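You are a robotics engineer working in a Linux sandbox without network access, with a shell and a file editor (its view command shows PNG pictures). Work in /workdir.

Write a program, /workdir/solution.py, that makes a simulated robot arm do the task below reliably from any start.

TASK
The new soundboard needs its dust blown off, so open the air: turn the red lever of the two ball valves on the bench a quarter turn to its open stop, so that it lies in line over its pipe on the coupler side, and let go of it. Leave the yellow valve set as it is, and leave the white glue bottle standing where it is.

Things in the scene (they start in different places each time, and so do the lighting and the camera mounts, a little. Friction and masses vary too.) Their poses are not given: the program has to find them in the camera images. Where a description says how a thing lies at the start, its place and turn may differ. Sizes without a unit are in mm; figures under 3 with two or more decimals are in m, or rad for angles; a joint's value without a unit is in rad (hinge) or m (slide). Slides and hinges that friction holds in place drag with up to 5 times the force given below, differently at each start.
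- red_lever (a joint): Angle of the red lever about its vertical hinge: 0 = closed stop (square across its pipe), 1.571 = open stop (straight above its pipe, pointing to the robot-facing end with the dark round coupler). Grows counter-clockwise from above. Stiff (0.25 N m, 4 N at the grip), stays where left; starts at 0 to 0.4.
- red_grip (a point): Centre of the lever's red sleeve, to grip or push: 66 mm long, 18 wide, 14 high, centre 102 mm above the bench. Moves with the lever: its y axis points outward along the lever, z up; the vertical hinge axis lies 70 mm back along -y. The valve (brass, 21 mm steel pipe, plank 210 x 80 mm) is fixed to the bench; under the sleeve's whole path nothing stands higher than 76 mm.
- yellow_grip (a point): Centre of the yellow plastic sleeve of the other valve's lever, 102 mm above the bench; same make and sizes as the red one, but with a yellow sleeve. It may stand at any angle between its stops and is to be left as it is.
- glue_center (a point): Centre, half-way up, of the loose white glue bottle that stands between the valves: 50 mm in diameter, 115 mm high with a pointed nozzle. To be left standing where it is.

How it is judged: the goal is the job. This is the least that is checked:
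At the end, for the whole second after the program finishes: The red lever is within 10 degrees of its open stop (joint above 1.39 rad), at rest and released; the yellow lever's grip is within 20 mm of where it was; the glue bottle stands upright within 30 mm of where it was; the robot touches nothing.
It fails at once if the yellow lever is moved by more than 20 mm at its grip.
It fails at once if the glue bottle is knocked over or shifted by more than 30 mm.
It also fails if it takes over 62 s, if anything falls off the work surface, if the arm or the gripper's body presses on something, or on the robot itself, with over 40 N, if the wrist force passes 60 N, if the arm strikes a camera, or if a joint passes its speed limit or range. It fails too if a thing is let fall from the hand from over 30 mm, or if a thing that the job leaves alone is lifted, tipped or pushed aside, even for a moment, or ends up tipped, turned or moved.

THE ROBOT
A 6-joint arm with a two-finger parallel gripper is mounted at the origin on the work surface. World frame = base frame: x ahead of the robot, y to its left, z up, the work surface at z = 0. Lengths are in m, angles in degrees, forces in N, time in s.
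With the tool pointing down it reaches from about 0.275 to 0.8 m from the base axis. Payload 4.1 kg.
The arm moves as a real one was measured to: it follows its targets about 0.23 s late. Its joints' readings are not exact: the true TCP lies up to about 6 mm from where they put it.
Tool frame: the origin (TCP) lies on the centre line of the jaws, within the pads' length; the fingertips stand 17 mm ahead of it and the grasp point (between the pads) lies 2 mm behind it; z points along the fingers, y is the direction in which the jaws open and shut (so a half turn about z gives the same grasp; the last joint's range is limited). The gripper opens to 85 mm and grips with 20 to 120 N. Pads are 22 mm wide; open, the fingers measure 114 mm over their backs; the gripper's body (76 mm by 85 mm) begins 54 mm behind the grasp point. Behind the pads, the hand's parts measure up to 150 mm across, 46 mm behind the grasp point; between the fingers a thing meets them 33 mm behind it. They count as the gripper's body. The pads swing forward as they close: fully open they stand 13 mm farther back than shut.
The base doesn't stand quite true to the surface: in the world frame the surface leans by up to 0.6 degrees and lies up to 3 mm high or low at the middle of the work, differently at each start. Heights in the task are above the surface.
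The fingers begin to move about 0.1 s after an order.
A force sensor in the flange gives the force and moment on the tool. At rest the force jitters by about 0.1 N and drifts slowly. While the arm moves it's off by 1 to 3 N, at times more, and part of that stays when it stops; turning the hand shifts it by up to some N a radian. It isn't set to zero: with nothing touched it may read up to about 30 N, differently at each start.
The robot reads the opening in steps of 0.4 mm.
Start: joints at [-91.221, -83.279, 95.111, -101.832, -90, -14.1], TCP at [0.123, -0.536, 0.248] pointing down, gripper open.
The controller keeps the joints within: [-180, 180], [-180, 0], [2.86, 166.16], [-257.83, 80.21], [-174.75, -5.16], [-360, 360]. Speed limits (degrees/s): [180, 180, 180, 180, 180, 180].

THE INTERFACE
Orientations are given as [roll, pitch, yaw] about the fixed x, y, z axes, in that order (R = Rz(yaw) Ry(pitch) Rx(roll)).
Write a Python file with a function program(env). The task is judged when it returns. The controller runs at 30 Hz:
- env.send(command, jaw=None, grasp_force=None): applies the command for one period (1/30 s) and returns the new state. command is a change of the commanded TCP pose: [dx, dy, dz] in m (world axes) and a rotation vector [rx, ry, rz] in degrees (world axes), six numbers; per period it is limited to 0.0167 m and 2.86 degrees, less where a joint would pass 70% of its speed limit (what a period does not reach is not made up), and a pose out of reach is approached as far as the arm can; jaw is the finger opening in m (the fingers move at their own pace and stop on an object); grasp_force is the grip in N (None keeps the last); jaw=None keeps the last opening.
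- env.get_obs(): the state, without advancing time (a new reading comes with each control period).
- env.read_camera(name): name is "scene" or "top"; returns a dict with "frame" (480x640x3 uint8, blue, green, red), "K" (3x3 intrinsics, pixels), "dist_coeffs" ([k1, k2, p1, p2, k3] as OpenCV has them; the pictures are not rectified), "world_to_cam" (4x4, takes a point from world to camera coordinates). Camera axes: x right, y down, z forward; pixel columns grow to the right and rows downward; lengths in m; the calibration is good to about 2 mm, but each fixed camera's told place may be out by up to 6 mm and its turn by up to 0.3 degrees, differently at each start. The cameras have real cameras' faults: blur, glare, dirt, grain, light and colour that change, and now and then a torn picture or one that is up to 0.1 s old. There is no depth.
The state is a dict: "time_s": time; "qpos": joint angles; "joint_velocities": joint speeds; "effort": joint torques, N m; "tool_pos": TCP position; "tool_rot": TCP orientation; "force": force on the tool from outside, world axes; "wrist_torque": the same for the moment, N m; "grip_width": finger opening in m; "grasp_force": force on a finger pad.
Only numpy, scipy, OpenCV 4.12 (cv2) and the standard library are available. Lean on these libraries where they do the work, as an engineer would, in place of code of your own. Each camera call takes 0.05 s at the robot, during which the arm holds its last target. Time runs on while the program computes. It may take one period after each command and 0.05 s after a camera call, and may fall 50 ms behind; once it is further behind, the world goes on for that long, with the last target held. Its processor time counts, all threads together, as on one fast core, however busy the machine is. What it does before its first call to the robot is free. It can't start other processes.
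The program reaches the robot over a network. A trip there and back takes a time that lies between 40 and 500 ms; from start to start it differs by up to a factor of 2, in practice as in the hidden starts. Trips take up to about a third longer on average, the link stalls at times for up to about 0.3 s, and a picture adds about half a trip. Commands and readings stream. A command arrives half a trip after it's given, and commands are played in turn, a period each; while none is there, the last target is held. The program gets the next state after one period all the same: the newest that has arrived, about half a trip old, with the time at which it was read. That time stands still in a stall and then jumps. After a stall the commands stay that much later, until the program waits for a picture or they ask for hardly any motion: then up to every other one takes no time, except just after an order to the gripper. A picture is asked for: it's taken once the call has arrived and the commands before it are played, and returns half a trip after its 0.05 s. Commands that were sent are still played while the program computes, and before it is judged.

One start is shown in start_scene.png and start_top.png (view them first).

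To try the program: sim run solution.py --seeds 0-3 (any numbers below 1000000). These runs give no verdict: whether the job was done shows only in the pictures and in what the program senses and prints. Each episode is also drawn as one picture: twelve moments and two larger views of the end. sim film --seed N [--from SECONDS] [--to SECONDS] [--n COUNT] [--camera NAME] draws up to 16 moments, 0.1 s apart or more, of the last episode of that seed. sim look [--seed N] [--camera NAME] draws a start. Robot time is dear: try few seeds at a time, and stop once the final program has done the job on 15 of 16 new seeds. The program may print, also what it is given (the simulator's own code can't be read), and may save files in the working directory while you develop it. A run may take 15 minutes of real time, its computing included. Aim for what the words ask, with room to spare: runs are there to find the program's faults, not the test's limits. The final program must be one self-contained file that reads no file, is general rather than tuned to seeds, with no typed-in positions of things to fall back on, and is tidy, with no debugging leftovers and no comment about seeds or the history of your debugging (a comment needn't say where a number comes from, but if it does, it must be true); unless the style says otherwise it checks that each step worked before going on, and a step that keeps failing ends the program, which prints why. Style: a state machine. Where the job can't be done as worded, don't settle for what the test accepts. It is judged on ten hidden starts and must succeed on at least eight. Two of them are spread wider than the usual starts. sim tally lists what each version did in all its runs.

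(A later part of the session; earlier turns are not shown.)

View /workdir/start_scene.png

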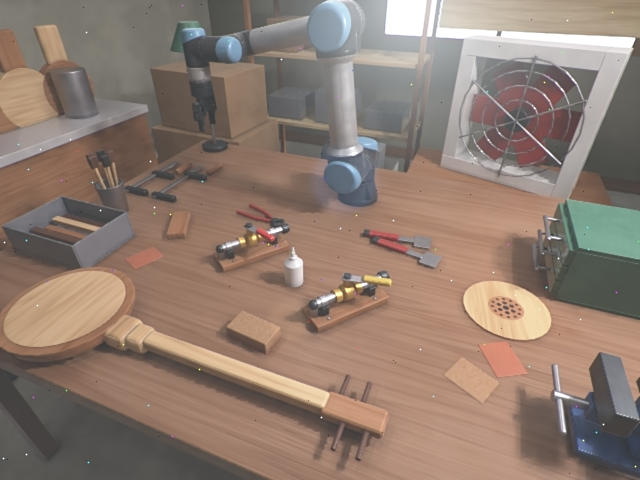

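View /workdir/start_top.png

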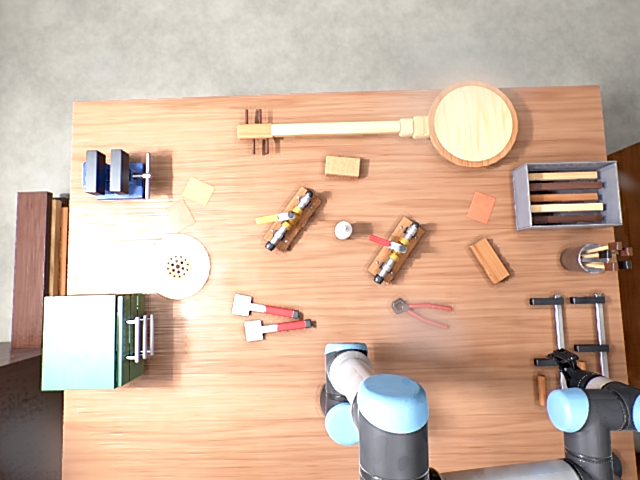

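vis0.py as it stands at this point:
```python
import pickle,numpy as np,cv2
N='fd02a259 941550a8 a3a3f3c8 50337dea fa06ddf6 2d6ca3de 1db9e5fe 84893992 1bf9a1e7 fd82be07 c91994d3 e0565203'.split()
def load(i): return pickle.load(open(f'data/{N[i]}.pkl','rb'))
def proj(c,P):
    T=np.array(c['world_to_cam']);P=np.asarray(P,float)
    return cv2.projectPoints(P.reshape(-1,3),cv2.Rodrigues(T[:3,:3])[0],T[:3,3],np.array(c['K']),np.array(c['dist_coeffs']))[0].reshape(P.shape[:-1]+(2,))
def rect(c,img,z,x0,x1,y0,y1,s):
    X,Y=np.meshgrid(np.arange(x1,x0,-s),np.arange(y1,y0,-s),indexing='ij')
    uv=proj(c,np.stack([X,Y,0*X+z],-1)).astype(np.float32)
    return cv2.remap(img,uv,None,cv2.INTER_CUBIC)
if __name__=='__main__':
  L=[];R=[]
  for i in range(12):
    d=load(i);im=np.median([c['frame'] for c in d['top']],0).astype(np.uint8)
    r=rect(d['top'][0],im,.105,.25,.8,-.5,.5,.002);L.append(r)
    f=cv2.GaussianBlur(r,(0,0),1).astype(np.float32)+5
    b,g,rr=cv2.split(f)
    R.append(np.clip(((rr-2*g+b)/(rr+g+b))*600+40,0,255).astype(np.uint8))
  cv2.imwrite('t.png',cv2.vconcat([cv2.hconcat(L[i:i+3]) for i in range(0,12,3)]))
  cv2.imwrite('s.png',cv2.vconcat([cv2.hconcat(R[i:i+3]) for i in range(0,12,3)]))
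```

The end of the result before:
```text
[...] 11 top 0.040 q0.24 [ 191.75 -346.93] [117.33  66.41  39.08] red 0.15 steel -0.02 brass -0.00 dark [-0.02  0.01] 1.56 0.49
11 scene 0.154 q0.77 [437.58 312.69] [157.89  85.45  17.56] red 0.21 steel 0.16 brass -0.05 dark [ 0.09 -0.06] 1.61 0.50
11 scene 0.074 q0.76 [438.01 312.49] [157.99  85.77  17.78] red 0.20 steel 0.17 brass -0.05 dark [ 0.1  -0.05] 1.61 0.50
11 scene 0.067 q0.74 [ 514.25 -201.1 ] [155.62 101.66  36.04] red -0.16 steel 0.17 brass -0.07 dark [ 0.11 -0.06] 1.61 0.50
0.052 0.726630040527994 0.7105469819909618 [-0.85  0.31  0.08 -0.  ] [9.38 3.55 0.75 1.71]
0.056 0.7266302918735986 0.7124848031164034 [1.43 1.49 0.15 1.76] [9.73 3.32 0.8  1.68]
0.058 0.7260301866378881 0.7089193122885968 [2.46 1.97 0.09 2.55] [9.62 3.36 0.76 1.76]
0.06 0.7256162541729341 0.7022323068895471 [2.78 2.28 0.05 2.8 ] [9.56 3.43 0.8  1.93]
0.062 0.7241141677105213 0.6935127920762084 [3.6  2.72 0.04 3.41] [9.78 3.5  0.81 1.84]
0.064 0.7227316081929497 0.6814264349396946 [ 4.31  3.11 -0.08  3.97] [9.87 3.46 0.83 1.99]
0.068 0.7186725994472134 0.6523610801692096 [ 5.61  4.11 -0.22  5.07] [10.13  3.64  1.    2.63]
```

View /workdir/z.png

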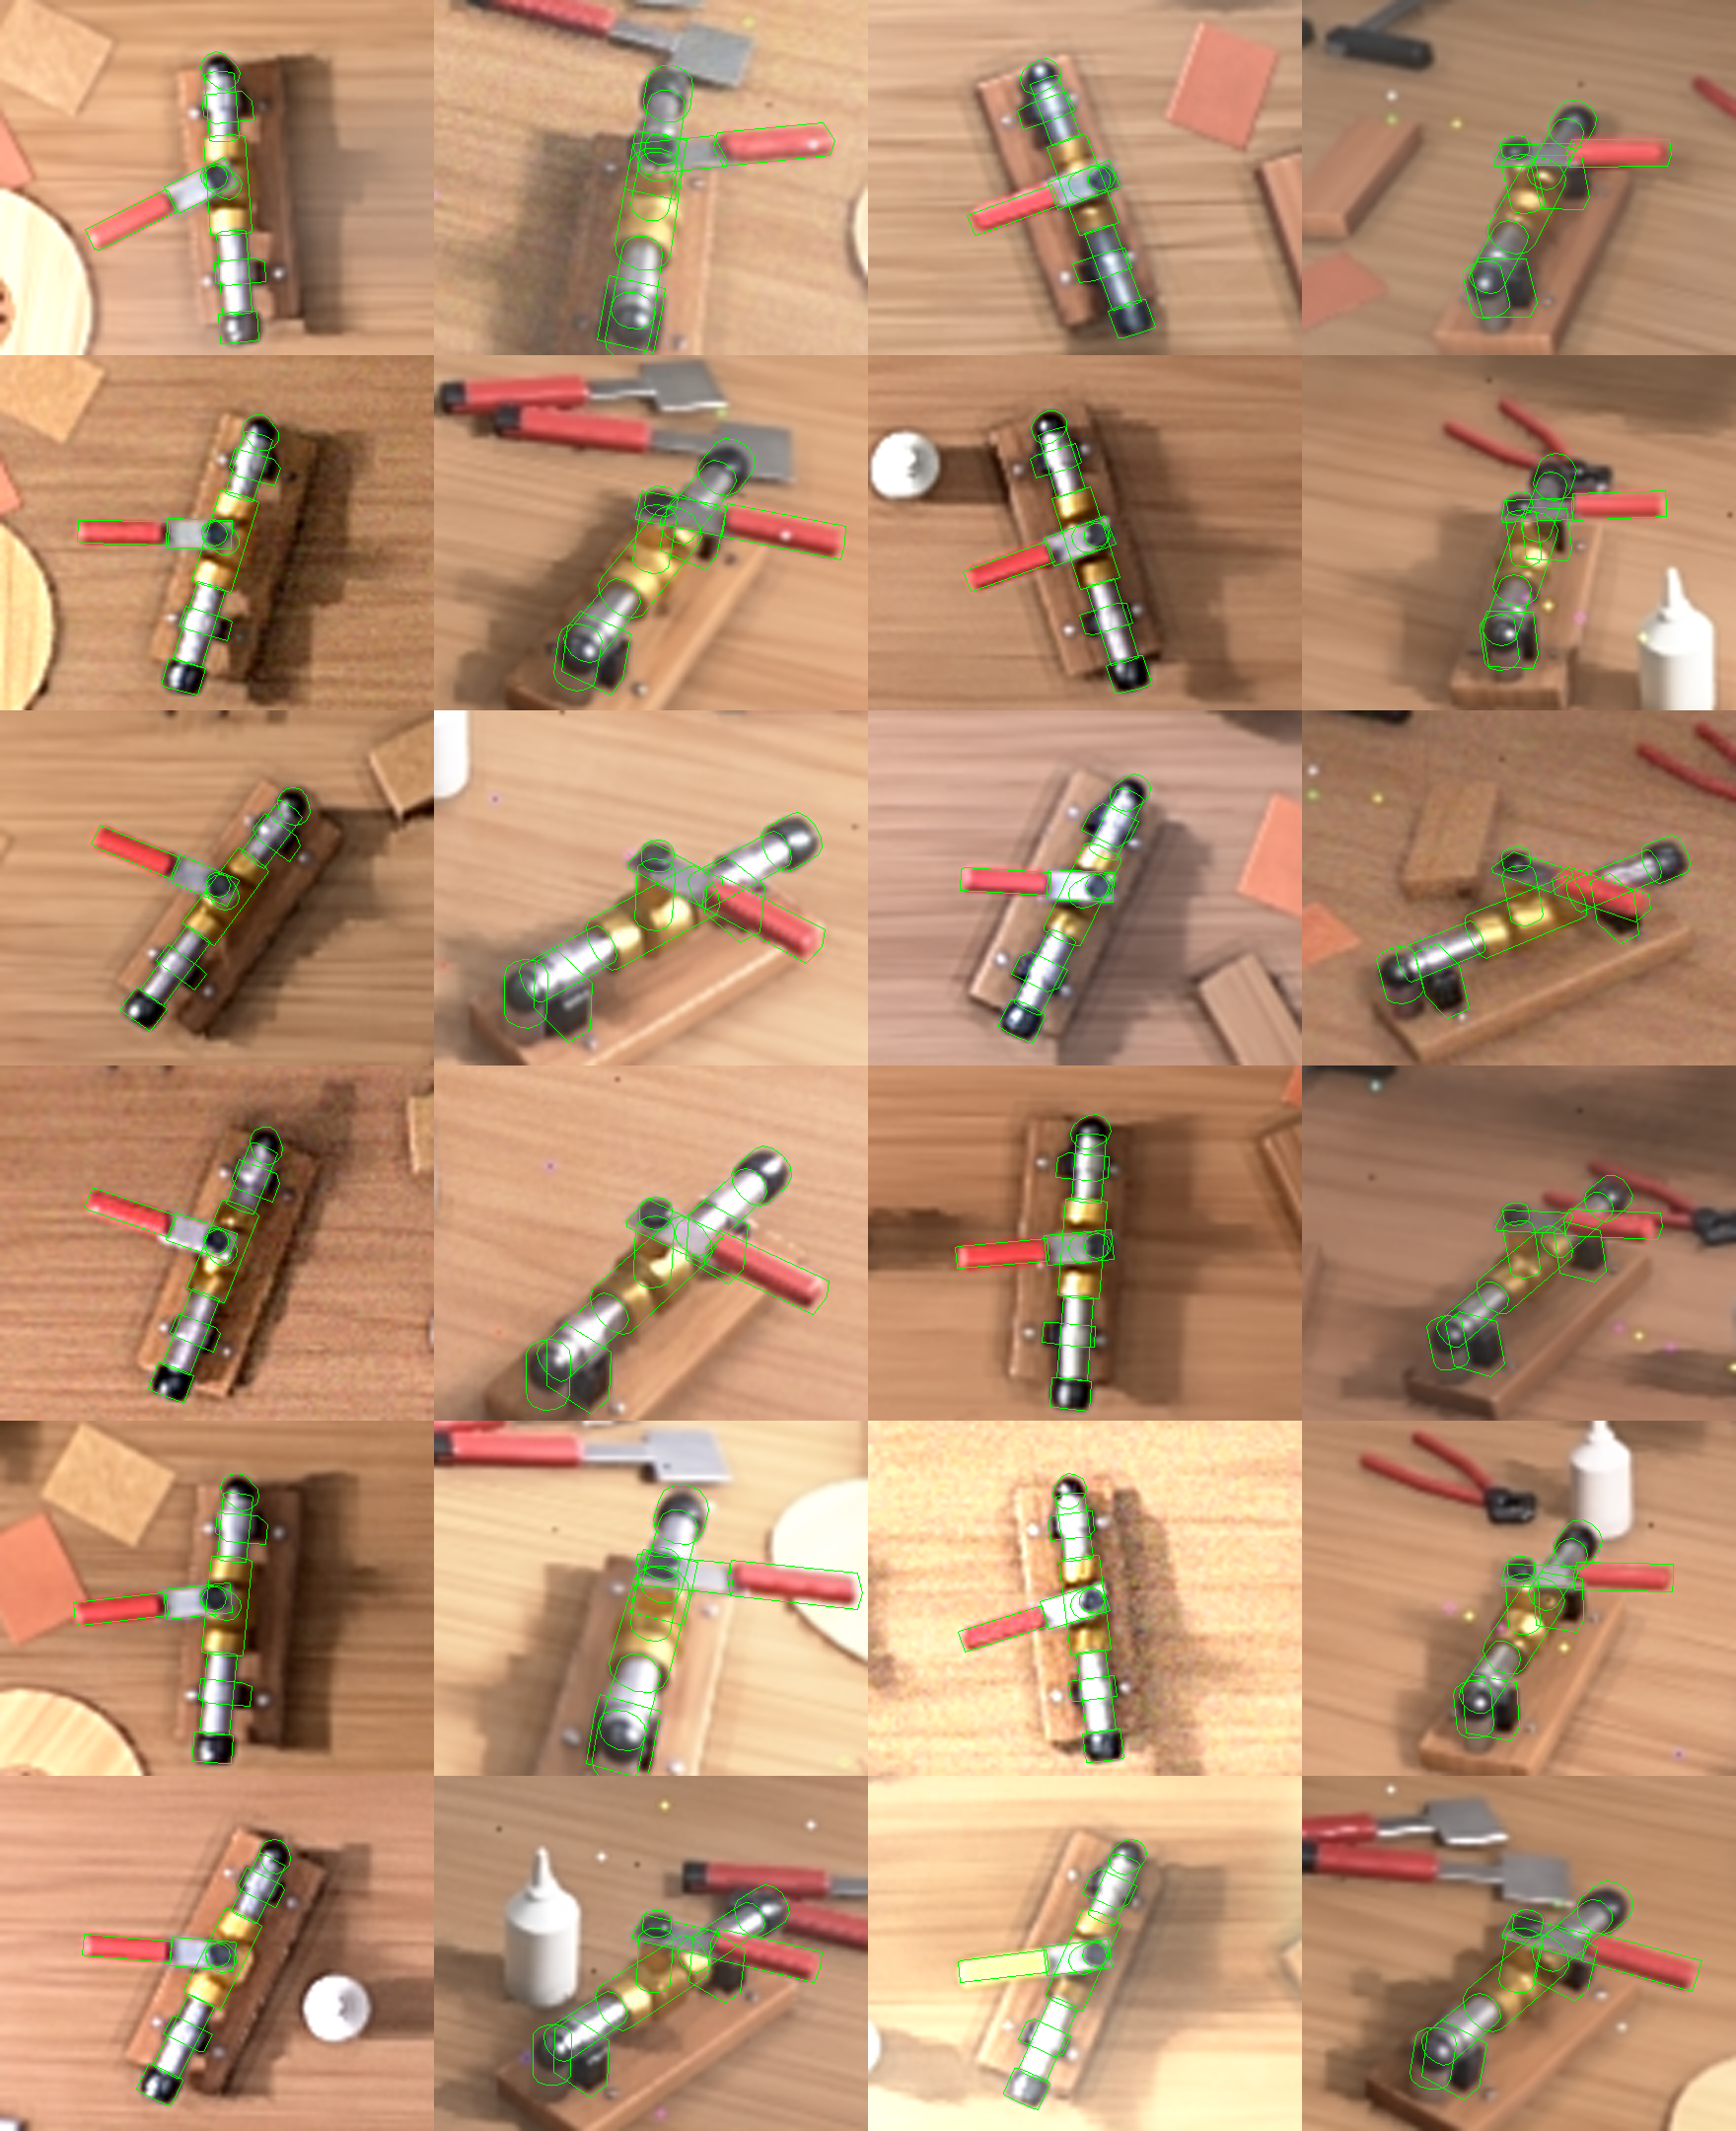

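```bash
cd /workdir; cat > solution.py <<'E'
"""Open the red ball valve: find it in the cameras, push its lever round to the open stop, let go.

The shut fingers push the side of the sleeve instead of gripping it, so an error in the hinge's
place only makes them slide along the lever. The stop is felt with the force sensor.
Angles are in radians unless a name says otherwise.
"""
import itertools
from collections import deque
from dataclasses import dataclass, replace
from enum import Enum, auto

import cv2
import numpy as np
from scipy.optimize import least_squares
from scipy.signal import fftconvolve
from scipy.spatial.transform import Rotation

cv2.setNumThreads(1)

QUARTER = np.pi / 2
PERIOD = 1 / 30

# Sizes of the things and of the hand.
SLEEVE_Z = 0.102
SLEEVE_SPAN = (0.037, 0.103)    # distance from the hinge
SLEEVE_HALF_WIDTH = 0.009
PIPE_Z = 0.054
TIP_AHEAD = 0.017               # fingertips ahead of the TCP
PAD_HALF_WIDTH = 0.011

# Pushing.
PUSH_Z = 0.089 + TIP_AHEAD      # fingertips below the sleeve, above all that stands under its path
HOVER_Z = 0.135 + TIP_AHEAD     # fingertips above the lever and the bottle
TRAVEL_Z = 0.24
ENTRIES = ((0.074, 0.028), (0.074, 0.016), (0.060, 0.016), (0.088, 0.016))  # (radius, gap), best first
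BOTTLE_CLEARANCE = 0.045        # hand's axis to bottle's axis; only the nozzle reaches the fingers
SWEEP_SPEED = 0.028
CREEP_SPEED = 0.003
STOP_WINDOW = (-0.016, 0.022)   # where the stop may be felt, along the arc from where it was seen
STOP_RISE = 6.0                 # N above the lever's drag
MAX_FORCE = 34.0
LANDING_FORCE = 8.0
OPEN_TOLERANCE = np.radians(6)

MAX_LOOKS = 3
MAX_ATTEMPTS = 3
LAST_START_S = 36.0             # a later attempt would not end in time


def unit(angle):
    return np.array([np.cos(angle), np.sin(angle)])


def wrap(angle, period=2 * np.pi):
    return (angle + period / 2) % period - period / 2


# ---------------------------------------------------------------------------------- vision

RED, STEEL, BRASS, DARK = range(4)      # materials of the valve model
REDNESS, GREYNESS, LIGHT = range(3)     # channels of View.features
RING = unit(np.arange(12) * np.pi / 6).T
CELL = 0.004
GRID = np.dstack(np.meshgrid(np.arange(0.2, 0.9, CELL), np.arange(-0.6, 0.6, CELL), indexing="ij"))


def rod(xs, radius):
    return np.array([[x, y, PIPE_Z + z] for x in xs for y, z in radius * RING])


def post(x, zs, radius):
    return np.array([[x + dx, y, z] for z in zs for dx, y in radius * RING])


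def box(xs, half_width, zs):
    return np.array(list(itertools.product(xs, (-half_width, half_width), zs)))


# Convex parts in drawing order: (material, turns with the lever, corner points).
# The origin is under the hinge; x points to the coupler, or outward along the lever.
VALVE_PARTS = (
    (DARK, False, box((0.058, 0.074), 0.016, (0.018, 0.049))),
    (DARK, False, box((-0.074, -0.058), 0.016, (0.018, 0.049))),
    (DARK, False, rod((0.100, 0.122), 0.015)),
    (STEEL, False, rod((0.037, 0.100), 0.0115)),
    (BRASS, False, rod((-0.037, 0.037), 0.016)),
    (BRASS, False, post(0.0, (PIPE_Z, 0.095), 0.011)),
    (STEEL, False, rod((-0.088, -0.037), 0.0115)),
    (DARK, False, post(-0.092, (0.034, 0.063), 0.012)),
    (STEEL, True, box((-0.012, 0.037), 0.011, (0.099, 0.103))),
    (RED, True, box(SLEEVE_SPAN, 0.008, (0.096, 0.108))),
    (DARK, True, post(0.0, (0.103, 0.111), 0.009)),
)


@dataclass
class Valve:
    hinge: np.ndarray       # x, y
    pipe: float             # heading from the hinge to the coupler
    lever: float            # heading of the lever
    quality: float = 0.0    # share of the picture's variance that the model explains

    @property
    def short_of_open(self):
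        return self.pipe - self.lever


class View:
    """One camera's undistorted picture; the median of three drops torn frames and damps grain."""

    def __init__(self, env, name):
        shots = [env.read_camera(name) for _ in range(3)]
        K = np.asarray(shots[0]["K"], float)
        self.projection = K @ np.asarray(shots[0]["world_to_cam"], float)[:3]
        a, b, c = (shot["frame"] for shot in shots)
        median = np.clip(c, np.minimum(a, b), np.maximum(a, b))
        frame = cv2.undistort(median, K, np.asarray(shots[0]["dist_coeffs"], float))
        blue, green, red = cv2.split(cv2.GaussianBlur(frame.astype(np.float32), (0, 0), 0.7) + 15)
        total = blue + green + red
        self.features = cv2.merge(
            [(red - 2 * green + blue) / total, (blue - red) / total, 0.12 * np.log(total)])

    def project(self, points):
        uvw = points @ self.projection[:, :3].T + self.projection[:, 3]
        return uvw[..., :2] / uvw[..., 2:]

    def sample(self, xy, z):
        """Features at a 2-D array of points on the level z."""
        uv = self.project(np.dstack([xy, np.full(xy.shape[:2], z)])).astype(np.float32)
        return cv2.remap(self.features, uv, None, cv2.INTER_LINEAR, borderMode=cv2.BORDER_REPLICATE)


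def bar_contrast(image, heading, span, half_width):
    """For each cell of GRID: by how much a bar pointing away from it exceeds the bar's flanks."""
    ticks = np.arange(-29, 30) * CELL
    offsets = np.dstack(np.meshgrid(ticks, ticks, indexing="ij"))
    along, across = offsets @ unit(heading), np.abs(offsets @ unit(heading + QUARTER))
    strip = (along > span[0]) & (along < span[1])
    bar = strip & (across < half_width)
    flanks = strip & (across > half_width + 0.005) & (across < half_width + 0.02)
    kernel = (bar / bar.sum() - flanks / flanks.sum()).astype(np.float32)
    return np.maximum(fftconvolve(image - image.mean(), kernel[::-1, ::-1], "same"), 0)


def valve_guesses(view):
    """Yield the likeliest places of a grey pipe with a red bar near the closed stop."""
    red = view.sample(GRID, SLEEVE_Z)[..., REDNESS]
    grey = view.sample(GRID, PIPE_Z)[..., GREYNESS]
    pipes = np.radians(np.arange(108, 253, 8))      # the coupler faces the robot
    levers = np.radians(np.arange(10, 200, 8))
    sleeve = np.array([bar_contrast(red, a, SLEEVE_SPAN, SLEEVE_HALF_WIDTH) for a in levers])
    allowed = np.abs(levers - pipes[:, None] + QUARTER - 0.25) < 0.45
    scores = np.array([
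        np.sqrt(bar_contrast(grey, pipe, (0.045, 0.110), 0.011)
                * bar_contrast(grey, pipe, (-0.105, -0.045), 0.011)) * sleeve[ok].max(0)
        for pipe, ok in zip(pipes, allowed)])
    for _ in range(4):
        k, i, j = np.unravel_index(scores.argmax(), scores.shape)
        yield Valve(GRID[i, j], pipes[k], levers[(sleeve[:, i, j] * allowed[k]).argmax()])
        scores[:, np.linalg.norm(GRID - GRID[i, j], axis=2) < 0.04] = 0


def lever_guesses(view, valve):
    """Yield a known valve with its lever at each of the headings where a red bar shows best."""
    headings = valve.pipe + np.radians(np.arange(-100, 12, 2))
    radii = np.linspace(0.045, 0.095, 8)[:, None]

    def redness(side):
        xy = np.array([valve.hinge + radii * unit(a) + side * unit(a + QUARTER) for a in headings])
        return view.sample(xy, SLEEVE_Z)[..., REDNESS]

    contrast = (redness(0.0) - (redness(-0.02) + redness(0.02)) / 2).mean(1)
    for _ in range(2):
        best = headings[contrast.argmax()]
        yield replace(valve, lever=best)
        contrast[np.abs(headings - best) < 0.3] = -np.inf


def outlines(view, valve):
    for material, on_lever, points in VALVE_PARTS:
        heading = valve.lever if on_lever else valve.pipe
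        xy = valve.hinge + points[:, :2] @ np.array([unit(heading), unit(heading + QUARTER)])
        yield material, view.project(np.column_stack([xy, points[:, 2]]))


def render(view, valve, corner, size):
    """Each material's share of each pixel in a window of the picture."""
    fine = np.zeros((size[1] * 3, size[0] * 3, 4), np.uint8)
    for material, uv in outlines(view, valve):
        hull = cv2.convexHull(np.rint(((uv - corner) * 3 + 1) * 16).astype(np.int32))
        cv2.fillConvexPoly(fine, hull, (255 * np.eye(4)[material]).tolist(), cv2.LINE_8, 4)
    shares = cv2.resize(fine, tuple(size), interpolation=cv2.INTER_AREA).astype(np.float32) / 255
    return cv2.GaussianBlur(shares, (0, 0), 0.9)


def fit_valve(view, guess):
    """Fit the model, with free colours, to the picture. None unless it is a valve with a red sleeve."""
    uv = np.vstack([points for _, points in outlines(view, guess)])
    picture = np.array(view.features.shape[1::-1])
    corner = np.clip(uv.min(0).astype(int) - 8, 0, picture - 20)
    size = np.clip(uv.max(0).astype(int) + 9, corner + 20, picture) - corner
    covered = (render(view, guess, corner, size).sum(2) > 0.3).astype(np.uint8)
    if not covered.any():
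        return None
    near = cv2.dilate(covered, np.ones((11, 11))) > 0
    seen = view.features[corner[1]:corner[1] + size[1], corner[0]:corner[0] + size[0]][near]

    def moved(steps):
        d = steps * (0.001, 0.001, 0.015, 0.015)
        return Valve(guess.hinge + d[:2], guess.pipe + d[2], guess.lever + d[3])

    def explain(steps):
        shares = np.column_stack([render(view, moved(steps), corner, size)[near], np.ones(len(seen))])
        colours = np.linalg.lstsq(shares, seen, rcond=None)[0]
        return colours, (shares @ colours - seen).ravel()

    def jacobian(steps):
        return np.column_stack([explain(steps + e)[1] - explain(steps - e)[1] for e in np.eye(4)]) / 2

    steps = least_squares(lambda s: explain(s)[1], np.zeros(4), jacobian, loss="soft_l1",
                          f_scale=0.05, x_scale=5.0, ftol=1e-4, max_nfev=10).x
    colours, residual = explain(steps)
    quality = 1 - np.sum(residual ** 2) / (np.sum((seen - seen.mean(0)) ** 2) + 1e-9)
    valve = replace(moved(steps), quality=quality)
    plausible = (quality > 0.4 and colours[RED, REDNESS] > 0.04 and colours[STEEL, GREYNESS] > 0.05
                 and colours[BRASS, REDNESS] < 0.01 and -0.2 < valve.short_of_open < QUARTER + 0.2)
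    return valve if plausible else None


def first_fit(view, guesses):
    return next(filter(None, (fit_valve(view, guess) for guess in guesses)), None)


def fuse(fits):
    """Join the cameras' fits. The scene camera looks at a slant and judges x poorly."""
    if len(fits) == 1:
        return next(iter(fits.values()))
    top, scene = fits["top"], fits["scene"]
    if np.linalg.norm(top.hinge - scene.hinge) > 0.045:
        return max(top, scene, key=lambda valve: valve.quality)
    return Valve(top.hinge + (0.2, 0.45) * (scene.hinge - top.hinge),
                 top.pipe + 0.3 * (scene.pipe - top.pipe),
                 top.lever + 0.3 * (scene.lever - top.lever), max(top.quality, scene.quality))


def find_bottle(views):
    """Where a white upright body stands out from its surroundings in the cameras, or None."""
    return None


# ---------------------------------------------------------------------------------- motion

class Arm:
    """Streams poses (x, y, z, yaw) of the downward-pointing hand and keeps the latest forces."""

    def __init__(self, env):
        self.env = env
        self.state = env.get_obs()
        self.target = np.append(self.state["tool_pos"], np.radians(self.state["tool_rot"][2]))
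        self.forces = deque([self.state["force"]], maxlen=3)
        self.zero = np.array(self.state["force"], float)

    @property
    def time(self):
        return self.env.get_obs()["time_s"]

    @property
    def force(self):
        return np.mean(self.forces, axis=0) - self.zero

    def step(self, pose, jaw=None):
        change = pose - self.target
        self.state = self.env.send([*change[:3], 0.0, 0.0, np.degrees(change[3])], jaw=jaw)
        self.target = np.array(pose, float)
        self.forces.append(self.state["force"])

    def follow(self, path, seconds, stop=lambda: False):
        """Run smoothly along path(0..1). False if stop() cut it short."""
        count = max(int(np.ceil(seconds / PERIOD)), 1)
        for share in (1 - np.cos(np.pi * np.arange(1, count + 1) / count)) / 2:
            self.step(path(share))
            if stop():
                return False
        return True

    def move(self, goal, speed, stop=lambda: False):
        start = self.target
        seconds = max(np.linalg.norm((goal - start)[:3]) / speed, 0.4)
        return self.follow(lambda s: start + s * (goal - start), seconds, stop)

    def move_to_height(self, z, speed, stop=lambda: False):
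        return self.move(np.array([*self.target[:2], z, self.target[3]]), speed, stop)

    def swing(self, goal):
        """Travel round the base rather than straight past it."""
        start, end = (np.array([np.hypot(*p[:2]), np.arctan2(p[1], p[0]), p[2], p[3]])
                      for p in (self.target, goal))
        change = end - start

        def path(share):
            radius, bearing, z, yaw = start + share * change
            return np.array([*(radius * unit(bearing)), z, yaw])

        length = np.hypot(change[0], max(start[0], end[0]) * change[1])
        self.follow(path, max(length / 0.28, abs(change[3]) / 0.85, 1.0))

    def settle(self, tolerance=0.002):
        """Wait until the arm reports rest at its target. False if it does not get there."""
        for _ in range(60):
            self.step(self.target)
            if (np.linalg.norm(self.state["tool_pos"] - self.target[:3]) < tolerance
                    and np.abs(self.state["joint_velocities"]).max() < 0.7):
                return True
        return False

    def tare(self):
        self.zero = np.mean(self.forces, axis=0)


@dataclass
class Arc:
    """The hand's path. A place on it is the lever's heading when the fingers touch the sleeve."""

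    valve: Valve
    radius: float
    gap: float              # between fingers and sleeve at the entry
    yaw_offset: float       # hand's yaw less the lever's heading

    def pose(self, heading, z=PUSH_Z, gap=0.0):
        beside = SLEEVE_HALF_WIDTH + PAD_HALF_WIDTH + gap
        xy = self.valve.hinge + self.radius * unit(heading) - beside * unit(heading + QUARTER)
        return np.array([*xy, z, heading + self.yaw_offset])

    def at(self, travel, z=PUSH_Z):
        """Pose after this much travel from the first touch; before it the path is straight."""
        return self.pose(self.heading(travel), z, max(-travel, 0.0))

    def heading(self, travel):
        return self.valve.lever + max(travel, 0.0) / self.radius

    @property
    def length(self):
        return self.valve.short_of_open * self.radius

    def clearance(self, point):
        travels = np.linspace(-self.gap, self.length + STOP_WINDOW[1], 40)
        return min(np.linalg.norm(self.at(t)[:2] - point) for t in travels)


# ---------------------------------------------------------------------------------- the job

class State(Enum):
    LOOK = auto()
    PLAN = auto()
    APPROACH = auto()
    LOWER = auto()
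    SWEEP = auto()
    SEAT = auto()
    RELEASE = auto()
    RETREAT = auto()
    DONE = auto()
    FAILED = auto()


class OpenValve:
    """Each state is a method that does its step, checks it and returns the next state."""

    def __init__(self, env):
        self.env = env
        self.arm = Arm(env)
        self.home = self.arm.target
        self.fits = {}
        self.valve = self.bottle = self.arc = None
        self.travel = self.drag = 0.0
        self.looks = self.attempts = 0
        self.felt_stop = False
        self.trouble = ""

    def run(self):
        state = State.LOOK
        while state not in (State.DONE, State.FAILED):
            print(f"{self.arm.time:5.1f} s  {state.name}")
            state = getattr(self, state.name.lower())()
        print("Done: the red valve is open." if state is State.DONE else f"Failed: {self.trouble}.")

    def setback(self, trouble, state):
        self.trouble = trouble
        print(f"         {trouble}")
        return state

    def look(self):
        self.looks += 1
        views = {name: View(self.env, name) for name in ("top", "scene")}
        fits = {}
        for name, view in views.items():
            known = self.fits.get(name, self.valve)
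            fit = first_fit(view, lever_guesses(view, known) if known else valve_guesses(view))
            if fit:
                fits[name] = fit
        if not fits:
            again = self.looks < MAX_LOOKS and self.arm.time < 50
            return self.setback("no camera shows the red valve", State.LOOK if again else State.FAILED)
        self.looks = 0
        self.fits, self.valve = fits, fuse(fits)
        short = self.valve.short_of_open
        print(f"         lever {np.degrees(short):.1f} deg short of open, seen by {' and '.join(fits)}")
        if abs(short) < OPEN_TOLERANCE:
            return State.DONE
        self.bottle = find_bottle(views)
        return State.PLAN

    def plan(self):
        if self.attempts >= MAX_ATTEMPTS or self.arm.time > LAST_START_S:
            return self.setback("the lever is not open and no attempt is left", State.FAILED)
        self.attempts += 1
        self.felt_stop = False
        for radius, gap in ENTRIES:
            self.arc = Arc(self.valve, radius, gap, -QUARTER)
            if self.bottle is None or self.arc.clearance(self.bottle) > BOTTLE_CLEARANCE:
                return State.APPROACH
        return self.setback("the glue bottle stands in the fingers' way", State.FAILED)

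    def approach(self):
        self.travel = -self.arc.gap
        self.arm.step(self.arm.target, jaw=0.0)
        self.arm.swing(self.arc.at(self.travel, TRAVEL_Z))
        self.arm.move_to_height(HOVER_Z, 0.12)
        if not self.arm.settle() or self.arm.state["grip_width"] > 0.004:
            return self.setback("the hand did not arrive shut beside the lever", State.RETREAT)
        self.arm.tare()
        return State.LOWER

    def lower(self):
        def landed():
            return self.arm.force[2] > LANDING_FORCE

        if not self.arm.move_to_height(PUSH_Z, 0.02, landed) or not self.arm.settle() or landed():
            return self.setback("the fingers came down on something", State.RETREAT)
        self.arm.tare()
        return State.SWEEP

    def push_force(self):
        return -self.arm.force[:2] @ unit(self.arc.heading(self.travel) + QUARTER)

    def advance(self, speed):
        self.travel += speed * PERIOD
        self.arm.step(self.arc.at(self.travel))

    def sweep(self):
        end = self.arc.length + STOP_WINDOW[0]
        pushes = deque([0.0], maxlen=20)
        while self.travel < end:
            self.advance(min(SWEEP_SPEED, CREEP_SPEED + 3.0 * (end - self.travel)))
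            pushes.append(self.push_force())
            if np.linalg.norm(self.arm.force) > MAX_FORCE:
                return self.setback("the lever jammed on its way", State.RELEASE)
        self.drag = max(np.median(pushes), 0.0)
        return State.SEAT

    def seat(self):
        while self.travel < self.arc.length + STOP_WINDOW[1]:
            self.advance(CREEP_SPEED)
            if self.push_force() > self.drag + STOP_RISE or np.linalg.norm(self.arm.force) > MAX_FORCE:
                self.felt_stop = True
                print(f"         drag {self.drag:.1f} N, stop felt "
                      f"{1000 * (self.travel - self.arc.length):+.0f} mm from where it was seen")
                return State.RELEASE
        return self.setback("no stop was felt", State.RELEASE)

    def release(self):
        self.arm.move(self.arc.pose(self.arc.heading(self.travel), gap=0.018), 0.04)
        return State.RETREAT

    def retreat(self):
        self.arm.move_to_height(TRAVEL_Z, 0.14)
        self.arm.swing(self.home)
        if not self.arm.settle(0.005):
            return self.setback("the arm did not get back to its start", State.FAILED)
        return State.LOOK


def program(env):
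    OpenValve(env).run()
E
cat > wrap.py <<'E'

import pickle, zlib
_program = program
class _Rec:
    def __init__(s, env): s.e=env; s.log=[]; s.shots=[]; s.job=None
    def get_obs(s): return s.e.get_obs()
    def read_camera(s,n):
        c=s.e.read_camera(n); s.shots.append((n,c)); return c
    def send(s,c,**k):
        o=s.e.send(c,**k); j=s.job
        s.log.append(dict(o,target=j.arm.target.copy(),travel=j.travel,zero=j.arm.zero.copy(),push=j.push_force() if j.arc else 0)); return o
def program(env):
    r=_Rec(env); r.job=OpenValve(r); r.job.run()
    n='%08x'%zlib.crc32(r.shots[0][1]['frame'].tobytes())
    pickle.dump(dict(log=r.log,shots=r.shots),open(f'logs/{n}.pkl','wb')); print('log',n)
E
mkdir -p logs; cat solution.py wrap.py > dev.py
cat > off.py <<'E'
from vis0 import load
from solution import *
import time
np.set_printoptions(precision=1,suppress=True)
class Fake:
    def __init__(s,d): s.d={k:list(d[k]) for k in ('top','scene')}
    def read_camera(s,n): return s.d[n].pop(0)
if __name__=='__main__':
  for i in range(12):
    e=Fake(load(i))
    for k in ('top','scene'):
        t=time.process_time();v=View(e,k);f=first_fit(v,valve_guesses(v));t=time.process_time()-t
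        print(i,k,f and (f.hinge*1000,np.degrees([f.pipe,f.lever]),round(f.quality,2)),round(t,2))
E
python3 off.py; python3 -c "import matplotlib"
```

```text
0 top (array([568.5, 301.8]), array([185.1, 117.2]), np.float64(0.63)) 0.49
0 scene (array([547.2, 297.8]), array([184.9, 118.4]), np.float64(0.73)) 0.37
1 top (array([ 510. , -320.3]), array([197.6, 108.7]), np.float64(0.82)) 0.36
1 scene (array([ 524.7, -323.9]), array([197.9, 107.2]), np.float64(0.85)) 0.38
2 top (array([549.2, 293.9]), array([164.9,  90.2]), np.float64(0.68)) 0.33
2 scene (array([542.3, 294.5]), array([164.5,  90.8]), np.float64(0.7)) 0.36
3 top (array([ 458.8, -167.7]), array([198.2, 111.1]), np.float64(0.79)) 0.64
3 scene (array([ 465.5, -159.6]), array([196.5, 111.6]), np.float64(0.67)) 0.64
4 top (array([628.5, 213.4]), array([144.9,  67.9]), np.float64(0.7)) 0.31
4 scene (array([623.5, 212.9]), array([146.1,  68.2]), np.float64(0.77)) 0.94
5 top (array([ 559.8, -273.1]), array([152.5,  86. ]), np.float64(0.78)) 0.45
5 scene (array([ 565. , -276.4]), array([153.6,  83.6]), np.float64(0.81)) 0.34
6 top (array([636. , 171.4]), array([159.7,  72.4]), np.float64(0.69)) 0.29
6 scene (array([639.1, 172.2]), array([160. ,  72.5]), np.float64(0.75)) 1.12
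7 top (array([ 442.1, -246.2]), array([175.6,  96.3]), np.float64(0.8)) 0.43
7 scene (array([ 439.5, -242.3]), array([175.1, 100.9]), np.float64(0.74)) 0.35
8 top (array([575.7, 344.5]), array([176.6,  98.1]), np.float64(0.7)) 0.33
8 scene (array([584.9, 344.8]), array([176.8,  97.7]), np.float64(0.54)) 0.36
9 top (array([484. , -73.4]), array([185.6, 105.8]), np.float64(0.66)) 0.26
9 scene (array([479.1, -71. ]), array([185.1, 106.8]), np.float64(0.7)) 0.35
10 top (array([506.2, 135.7]), array([155.,  87.]), np.float64(0.75)) 0.3
10 scene (array([505.4, 138.7]), array([156.1,  87.6]), np.float64(0.56)) 0.35
11 top None 0.84
11 scene (array([433.8, 312.2]), array([157.8,  82.4]), np.float64(0.76)) 0.33
Traceback (most recent call last):
  File "<string>", line 1, in <module>
    import matplotlib
ModuleNotFoundError: No module named 'matplotlib'
```

```bash
cd /workdir; sim run dev.py --seeds 3; cat > plot.py <<'E'
import pickle,sys,numpy as np,cv2
def panel(n):
    L=pickle.load(open(f'logs/{n}.pkl','rb'))['log']
    t=np.array([l['time_s'] for l in L]);F=np.array([l['force']-l['zero'] for l in L]);p=np.array([l['push'] for l in L])
    tr=np.array([l['travel'] for l in L]);z=np.array([l['tool_pos'][2] for l in L])
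    yaw=np.radians([l['tool_rot'][2] for l in L]);rad=-F[:,0]*np.sin(yaw)+F[:,1]*np.cos(yaw)
    im=np.full((300,900,3),255,np.uint8);X=lambda t:(t-8)*30;Y=lambda f:230-f*5.5
    for f in range(-10,41,10):cv2.line(im,(0,int(Y(f))),(900,int(Y(f))),(210,)*3);cv2.putText(im,str(f),(0,int(Y(f))),0,.4,(0,0,0))
    for s in range(10,40,2):cv2.putText(im,str(s),(int(X(s)),298),0,.4,(0,0,0))
    for v,c in((tr*200,(0,160,0)),((z-.1)*200,(150,150,150)),(F[:,2],(255,0,0)),(rad,(0,170,255)),(p,(0,0,255))):
        cv2.polylines(im,[np.c_[X(t),Y(v)].astype(np.int32)],False,c,1,cv2.LINE_AA)
    cv2.putText(im,n,(40,15),0,.5,(0,0,0));return im
P=[panel(n) for n in sys.argv[1:]]
if len(P)>1:
    if len(P)%2:P.append(P[0]*0)
    P=[cv2.hconcat(P[i:i+2]) for i in range(0,len(P),2)]
cv2.imwrite('p.png',cv2.vconcat(P))
E
python3 plot.py $(ls -t logs|head -1|cut -c1-8); ls -t pics | head -2
```

View /workdir/p.png

```text
seed 3: ran (34.92 s, 0.12 s of it while the program computed)
  peaks (forces smoothed over 0.04 s; joint_speed as a share of its limit): {'wrist_N': 35.89, 'joint_speed': 0.31}
  printed:
      0.0 s  LOOK
             lever 86.4 deg short of open, seen by top and scene
      3.9 s  PLAN
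      3.9 s  APPROACH
      8.0 s  LOWER
     10.9 s  SWEEP
     15.8 s  SEAT
             drag 4.4 N, stop felt +6 mm from where it was seen
     23.1 s  RELEASE
     23.6 s  RETREAT
     29.3 s  LOOK
             lever -1.0 deg short of open, seen by top and scene
    Done: the red valve is open.
    log 50337dea
seed 3 drawn, picture: /workdir/pics/film_13_3.png
1 run
film_13_3.png
look_20.png
```

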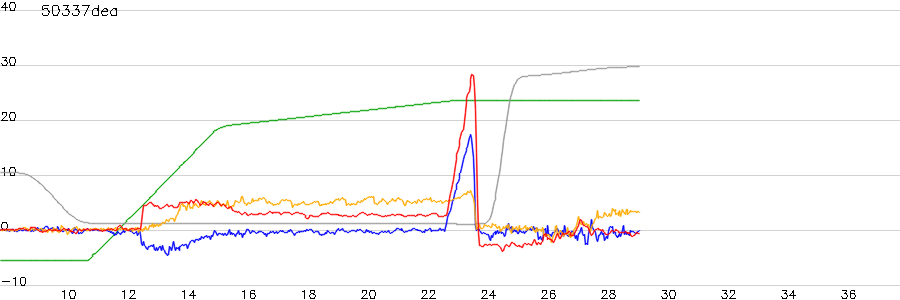

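View /workdir/pics/film_13_3.png

```bash
cd /workdir; sim film --seed 3 --from 10 --to 24 --n 6; python3 -c "
import pickle,numpy as np
np.set_printoptions(precision=2,suppress=True,linewidth=200)
L=pickle.load(open('logs/50337dea.pkl','rb'))['log']
for l in L:
  if 22.4<l['time_s']<23.8: print('%.2f'%l['time_s'],l['target'][:3]*1000,l['tool_pos']*1000,l['force']-l['zero'],l['wrist_torque'],l['grip_width'])
"
```

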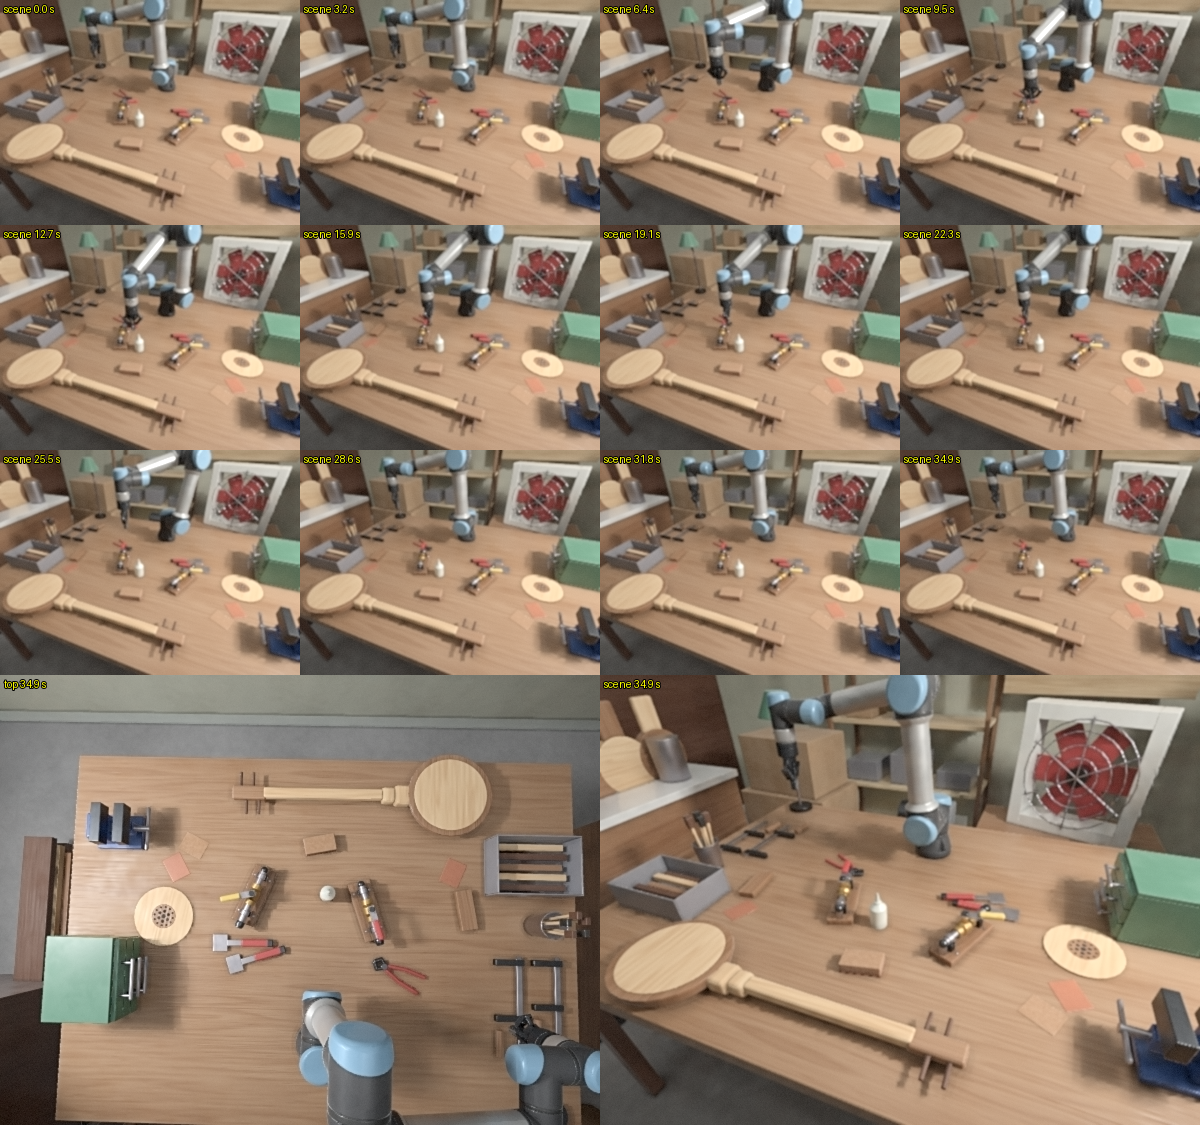

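```text
picture: /workdir/pics/part_0_3.png
22.43 [ 383.71 -171.36  106.  ] [ 383.01 -168.9   105.61] [-5.67  0.81 -0.01] [ 0.82  1.48 -0.06] 0.0
22.46 [ 383.72 -171.47  106.  ] [ 383.01 -168.99  105.62] [-6.    1.16 -0.02] [ 0.8   1.51 -0.06] 0.0
22.49 [ 383.73 -171.57  106.  ] [ 383.02 -169.08  105.61] [-5.9   0.72 -0.05] [ 0.8   1.52 -0.07] 0.0
22.55 [ 383.74 -171.67  106.  ] [ 383.03 -169.27  105.63] [-5.48  0.38 -0.04] [ 0.8   1.53 -0.06] 0.0
22.58 [ 383.75 -171.78  106.  ] [ 383.03 -169.38  105.62] [-5.68  0.42 -0.03] [ 0.79  1.55 -0.07] 0.0
22.62 [ 383.76 -171.88  106.  ] [ 383.03 -169.48  105.6 ] [-5.61  0.47 -0.  ] [ 0.79  1.56 -0.07] 0.0
22.65 [ 383.77 -171.98  106.  ] [ 383.04 -169.58  105.61] [-5.62  0.2   0.25] [ 0.78  1.55 -0.06] 0.0
22.69 [ 383.78 -172.09  106.  ] [ 383.06 -169.73  105.63] [-5.84  0.39  0.27] [ 0.79  1.56 -0.06] 0.0
22.73 [ 383.79 -172.19  106.  ] [ 383.07 -169.82  105.63] [-5.61  0.48 -0.03] [ 0.77  1.57 -0.06] 0.0
22.76 [ 383.8  -172.29  106.  ] [ 383.07 -169.93  105.61] [-5.4   0.69  0.  ] [ 0.77  1.58 -0.08] 0.0
22.79 [ 383.81 -172.39  106.  ] [ 383.08 -170.03  105.63] [-5.6   0.82  0.02] [ 0.77  1.59 -0.05] 0.0
22.80 [ 383.82 -172.5   106.  ] [ 383.07 -170.04  105.6 ] [-5.69  0.47 -0.14] [ 0.77  1.59 -0.06] 0.0
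22.83 [ 383.84 -172.6   106.  ] [ 383.09 -170.17  105.63] [-5.79  0.61 -0.21] [ 0.77  1.6  -0.07] 0.0
22.89 [ 383.85 -172.7   106.  ] [ 383.06 -170.27  105.58] [-6.71  2.66  1.21] [ 1.24  1.82 -0.08] 0.0
22.93 [ 383.86 -172.81  106.  ] [ 383.06 -170.3   105.56] [-6.8   3.44  2.2 ] [ 1.49  1.94 -0.08] 0.0
22.96 [ 383.87 -172.91  106.  ] [ 383.05 -170.33  105.54] [-7.32  4.32  2.89] [ 1.72  2.05 -0.1 ] 0.0
22.99 [ 383.88 -173.01  106.  ] [ 383.06 -170.39  105.57] [-7.66  5.16  3.23] [ 1.95  2.18 -0.09] 0.0
23.01 [ 383.9  -173.12  106.  ] [ 383.05 -170.41  105.55] [-7.65  5.45  3.57] [ 2.05  2.23 -0.1 ] 0.0
23.04 [ 383.91 -173.22  106.  ] [ 383.04 -170.43  105.52] [-8.13  6.58  4.25] [ 2.3   2.35 -0.11] 0.0
23.08 [ 383.92 -173.32  106.  ] [ 383.03 -170.49  105.5 ] [-8.84  7.81  5.12] [ 2.58  2.5  -0.1 ] 0.0
23.12 [ 383.93 -173.42  106.  ] [ 383.04 -170.52  105.5 ] [-9.26  8.8   5.56] [ 2.82  2.62 -0.12] 0.0
23.16 [ 383.95 -173.53  106.  ] [ 383.03 -170.57  105.49] [-9.92  9.83  6.49] [ 3.11  2.76 -0.12] 0.0
23.19 [ 383.86 -173.32  106.  ] [ 383.02 -170.61  105.47] [-10.37  10.97   7.2 ] [ 3.33  2.88 -0.13] 0.0
23.20 [ 383.61 -172.7   106.  ] [ 383.03 -170.63  105.49] [-10.37  11.15   7.44] [ 3.4   2.92 -0.12] 0.0
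23.23 [ 383.2  -171.71  106.  ] [ 383.   -170.67  105.45] [-10.77  12.32   8.25] [ 3.63  3.02 -0.13] 0.0
23.27 [ 382.66 -170.39  106.  ] [ 383.01 -170.7   105.45] [-11.36  12.98   8.9 ] [ 3.86  3.15 -0.14] 0.0
23.30 [ 382.02 -168.81  106.  ] [ 383.   -170.73  105.42] [-11.38  13.78   9.37] [ 4.1   3.26 -0.15] 0.0
23.33 [ 381.3  -167.05  106.  ] [ 382.99 -170.78  105.41] [-11.99  14.4   10.34] [ 4.33  3.39 -0.15] 0.0
23.34 [ 380.54 -165.2   106.  ] [ 382.98 -170.79  105.4 ] [-12.09  14.63  10.53] [ 4.39  3.43 -0.15] 0.0
23.38 [ 379.78 -163.34  106.  ] [ 382.99 -170.83  105.41] [-12.57  15.49  11.21] [ 4.61  3.54 -0.16] 0.0
23.46 [ 379.06 -161.58  106.  ] [ 382.98 -170.91  105.37] [-13.97  18.08  12.81] [ 5.2   3.86 -0.16] 0.0
23.49 [ 378.42 -160.    106.  ] [ 382.96 -170.96  105.35] [-14.6   18.94  13.58] [ 5.44  3.97 -0.17] 0.0
23.52 [ 377.88 -158.68  106.  ] [ 382.97 -171.    105.36] [-15.    20.11  13.94] [ 5.66  4.11 -0.17] 0.0
23.54 [ 377.47 -157.69  106.  ] [ 382.95 -171.01  105.33] [-15.29  20.36  14.37] [ 5.78  4.16 -0.17] 0.0
23.55 [ 377.22 -157.07  106.  ] [ 382.95 -171.02  105.33] [-15.22  20.67  14.79] [ 5.85  4.2  -0.18] 0.0
23.58 [ 377.13 -156.86  106.  ] [ 382.96 -171.07  105.32] [-16.02  21.27  15.2 ] [ 6.08  4.31 -0.18] 0.0
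23.65 [ 377.13 -156.86  106.39] [ 382.93 -171.13  105.29] [-16.67  23.41  16.82] [ 6.54  4.57 -0.19] 0.0
23.68 [ 377.13 -156.86  107.57] [ 382.93 -171.14  105.28] [-17.19  23.8   17.24] [ 6.64  4.61 -0.19] 0.0
23.69 [ 377.13 -156.86  109.51] [ 382.94 -171.15  105.3 ] [-17.26  23.65  17.34] [ 6.64  4.61 -0.19] 0.0
23.73 [ 377.13 -156.86  112.19] [ 382.9  -171.12  105.28] [-16.51  22.92  16.69] [ 6.4   4.47 -0.18] 0.0
23.77 [ 377.13 -156.86  115.59] [ 382.85 -170.94  105.35] [-13.54  18.19  13.15] [ 5.26  3.65 -0.16] 0.0
```

```bash
cd /workdir; mkdir -p looks; time for s in $(seq 100 179); do for c in top scene; do p=$(sim look --seed $s --camera $c | sed 's/picture: //'); cp $p looks/${s}_$c.png; done; done; ls looks | wc -l
```

```text
160

real	14m54.160s
user	0m11.919s
sys	0m3.473s
```

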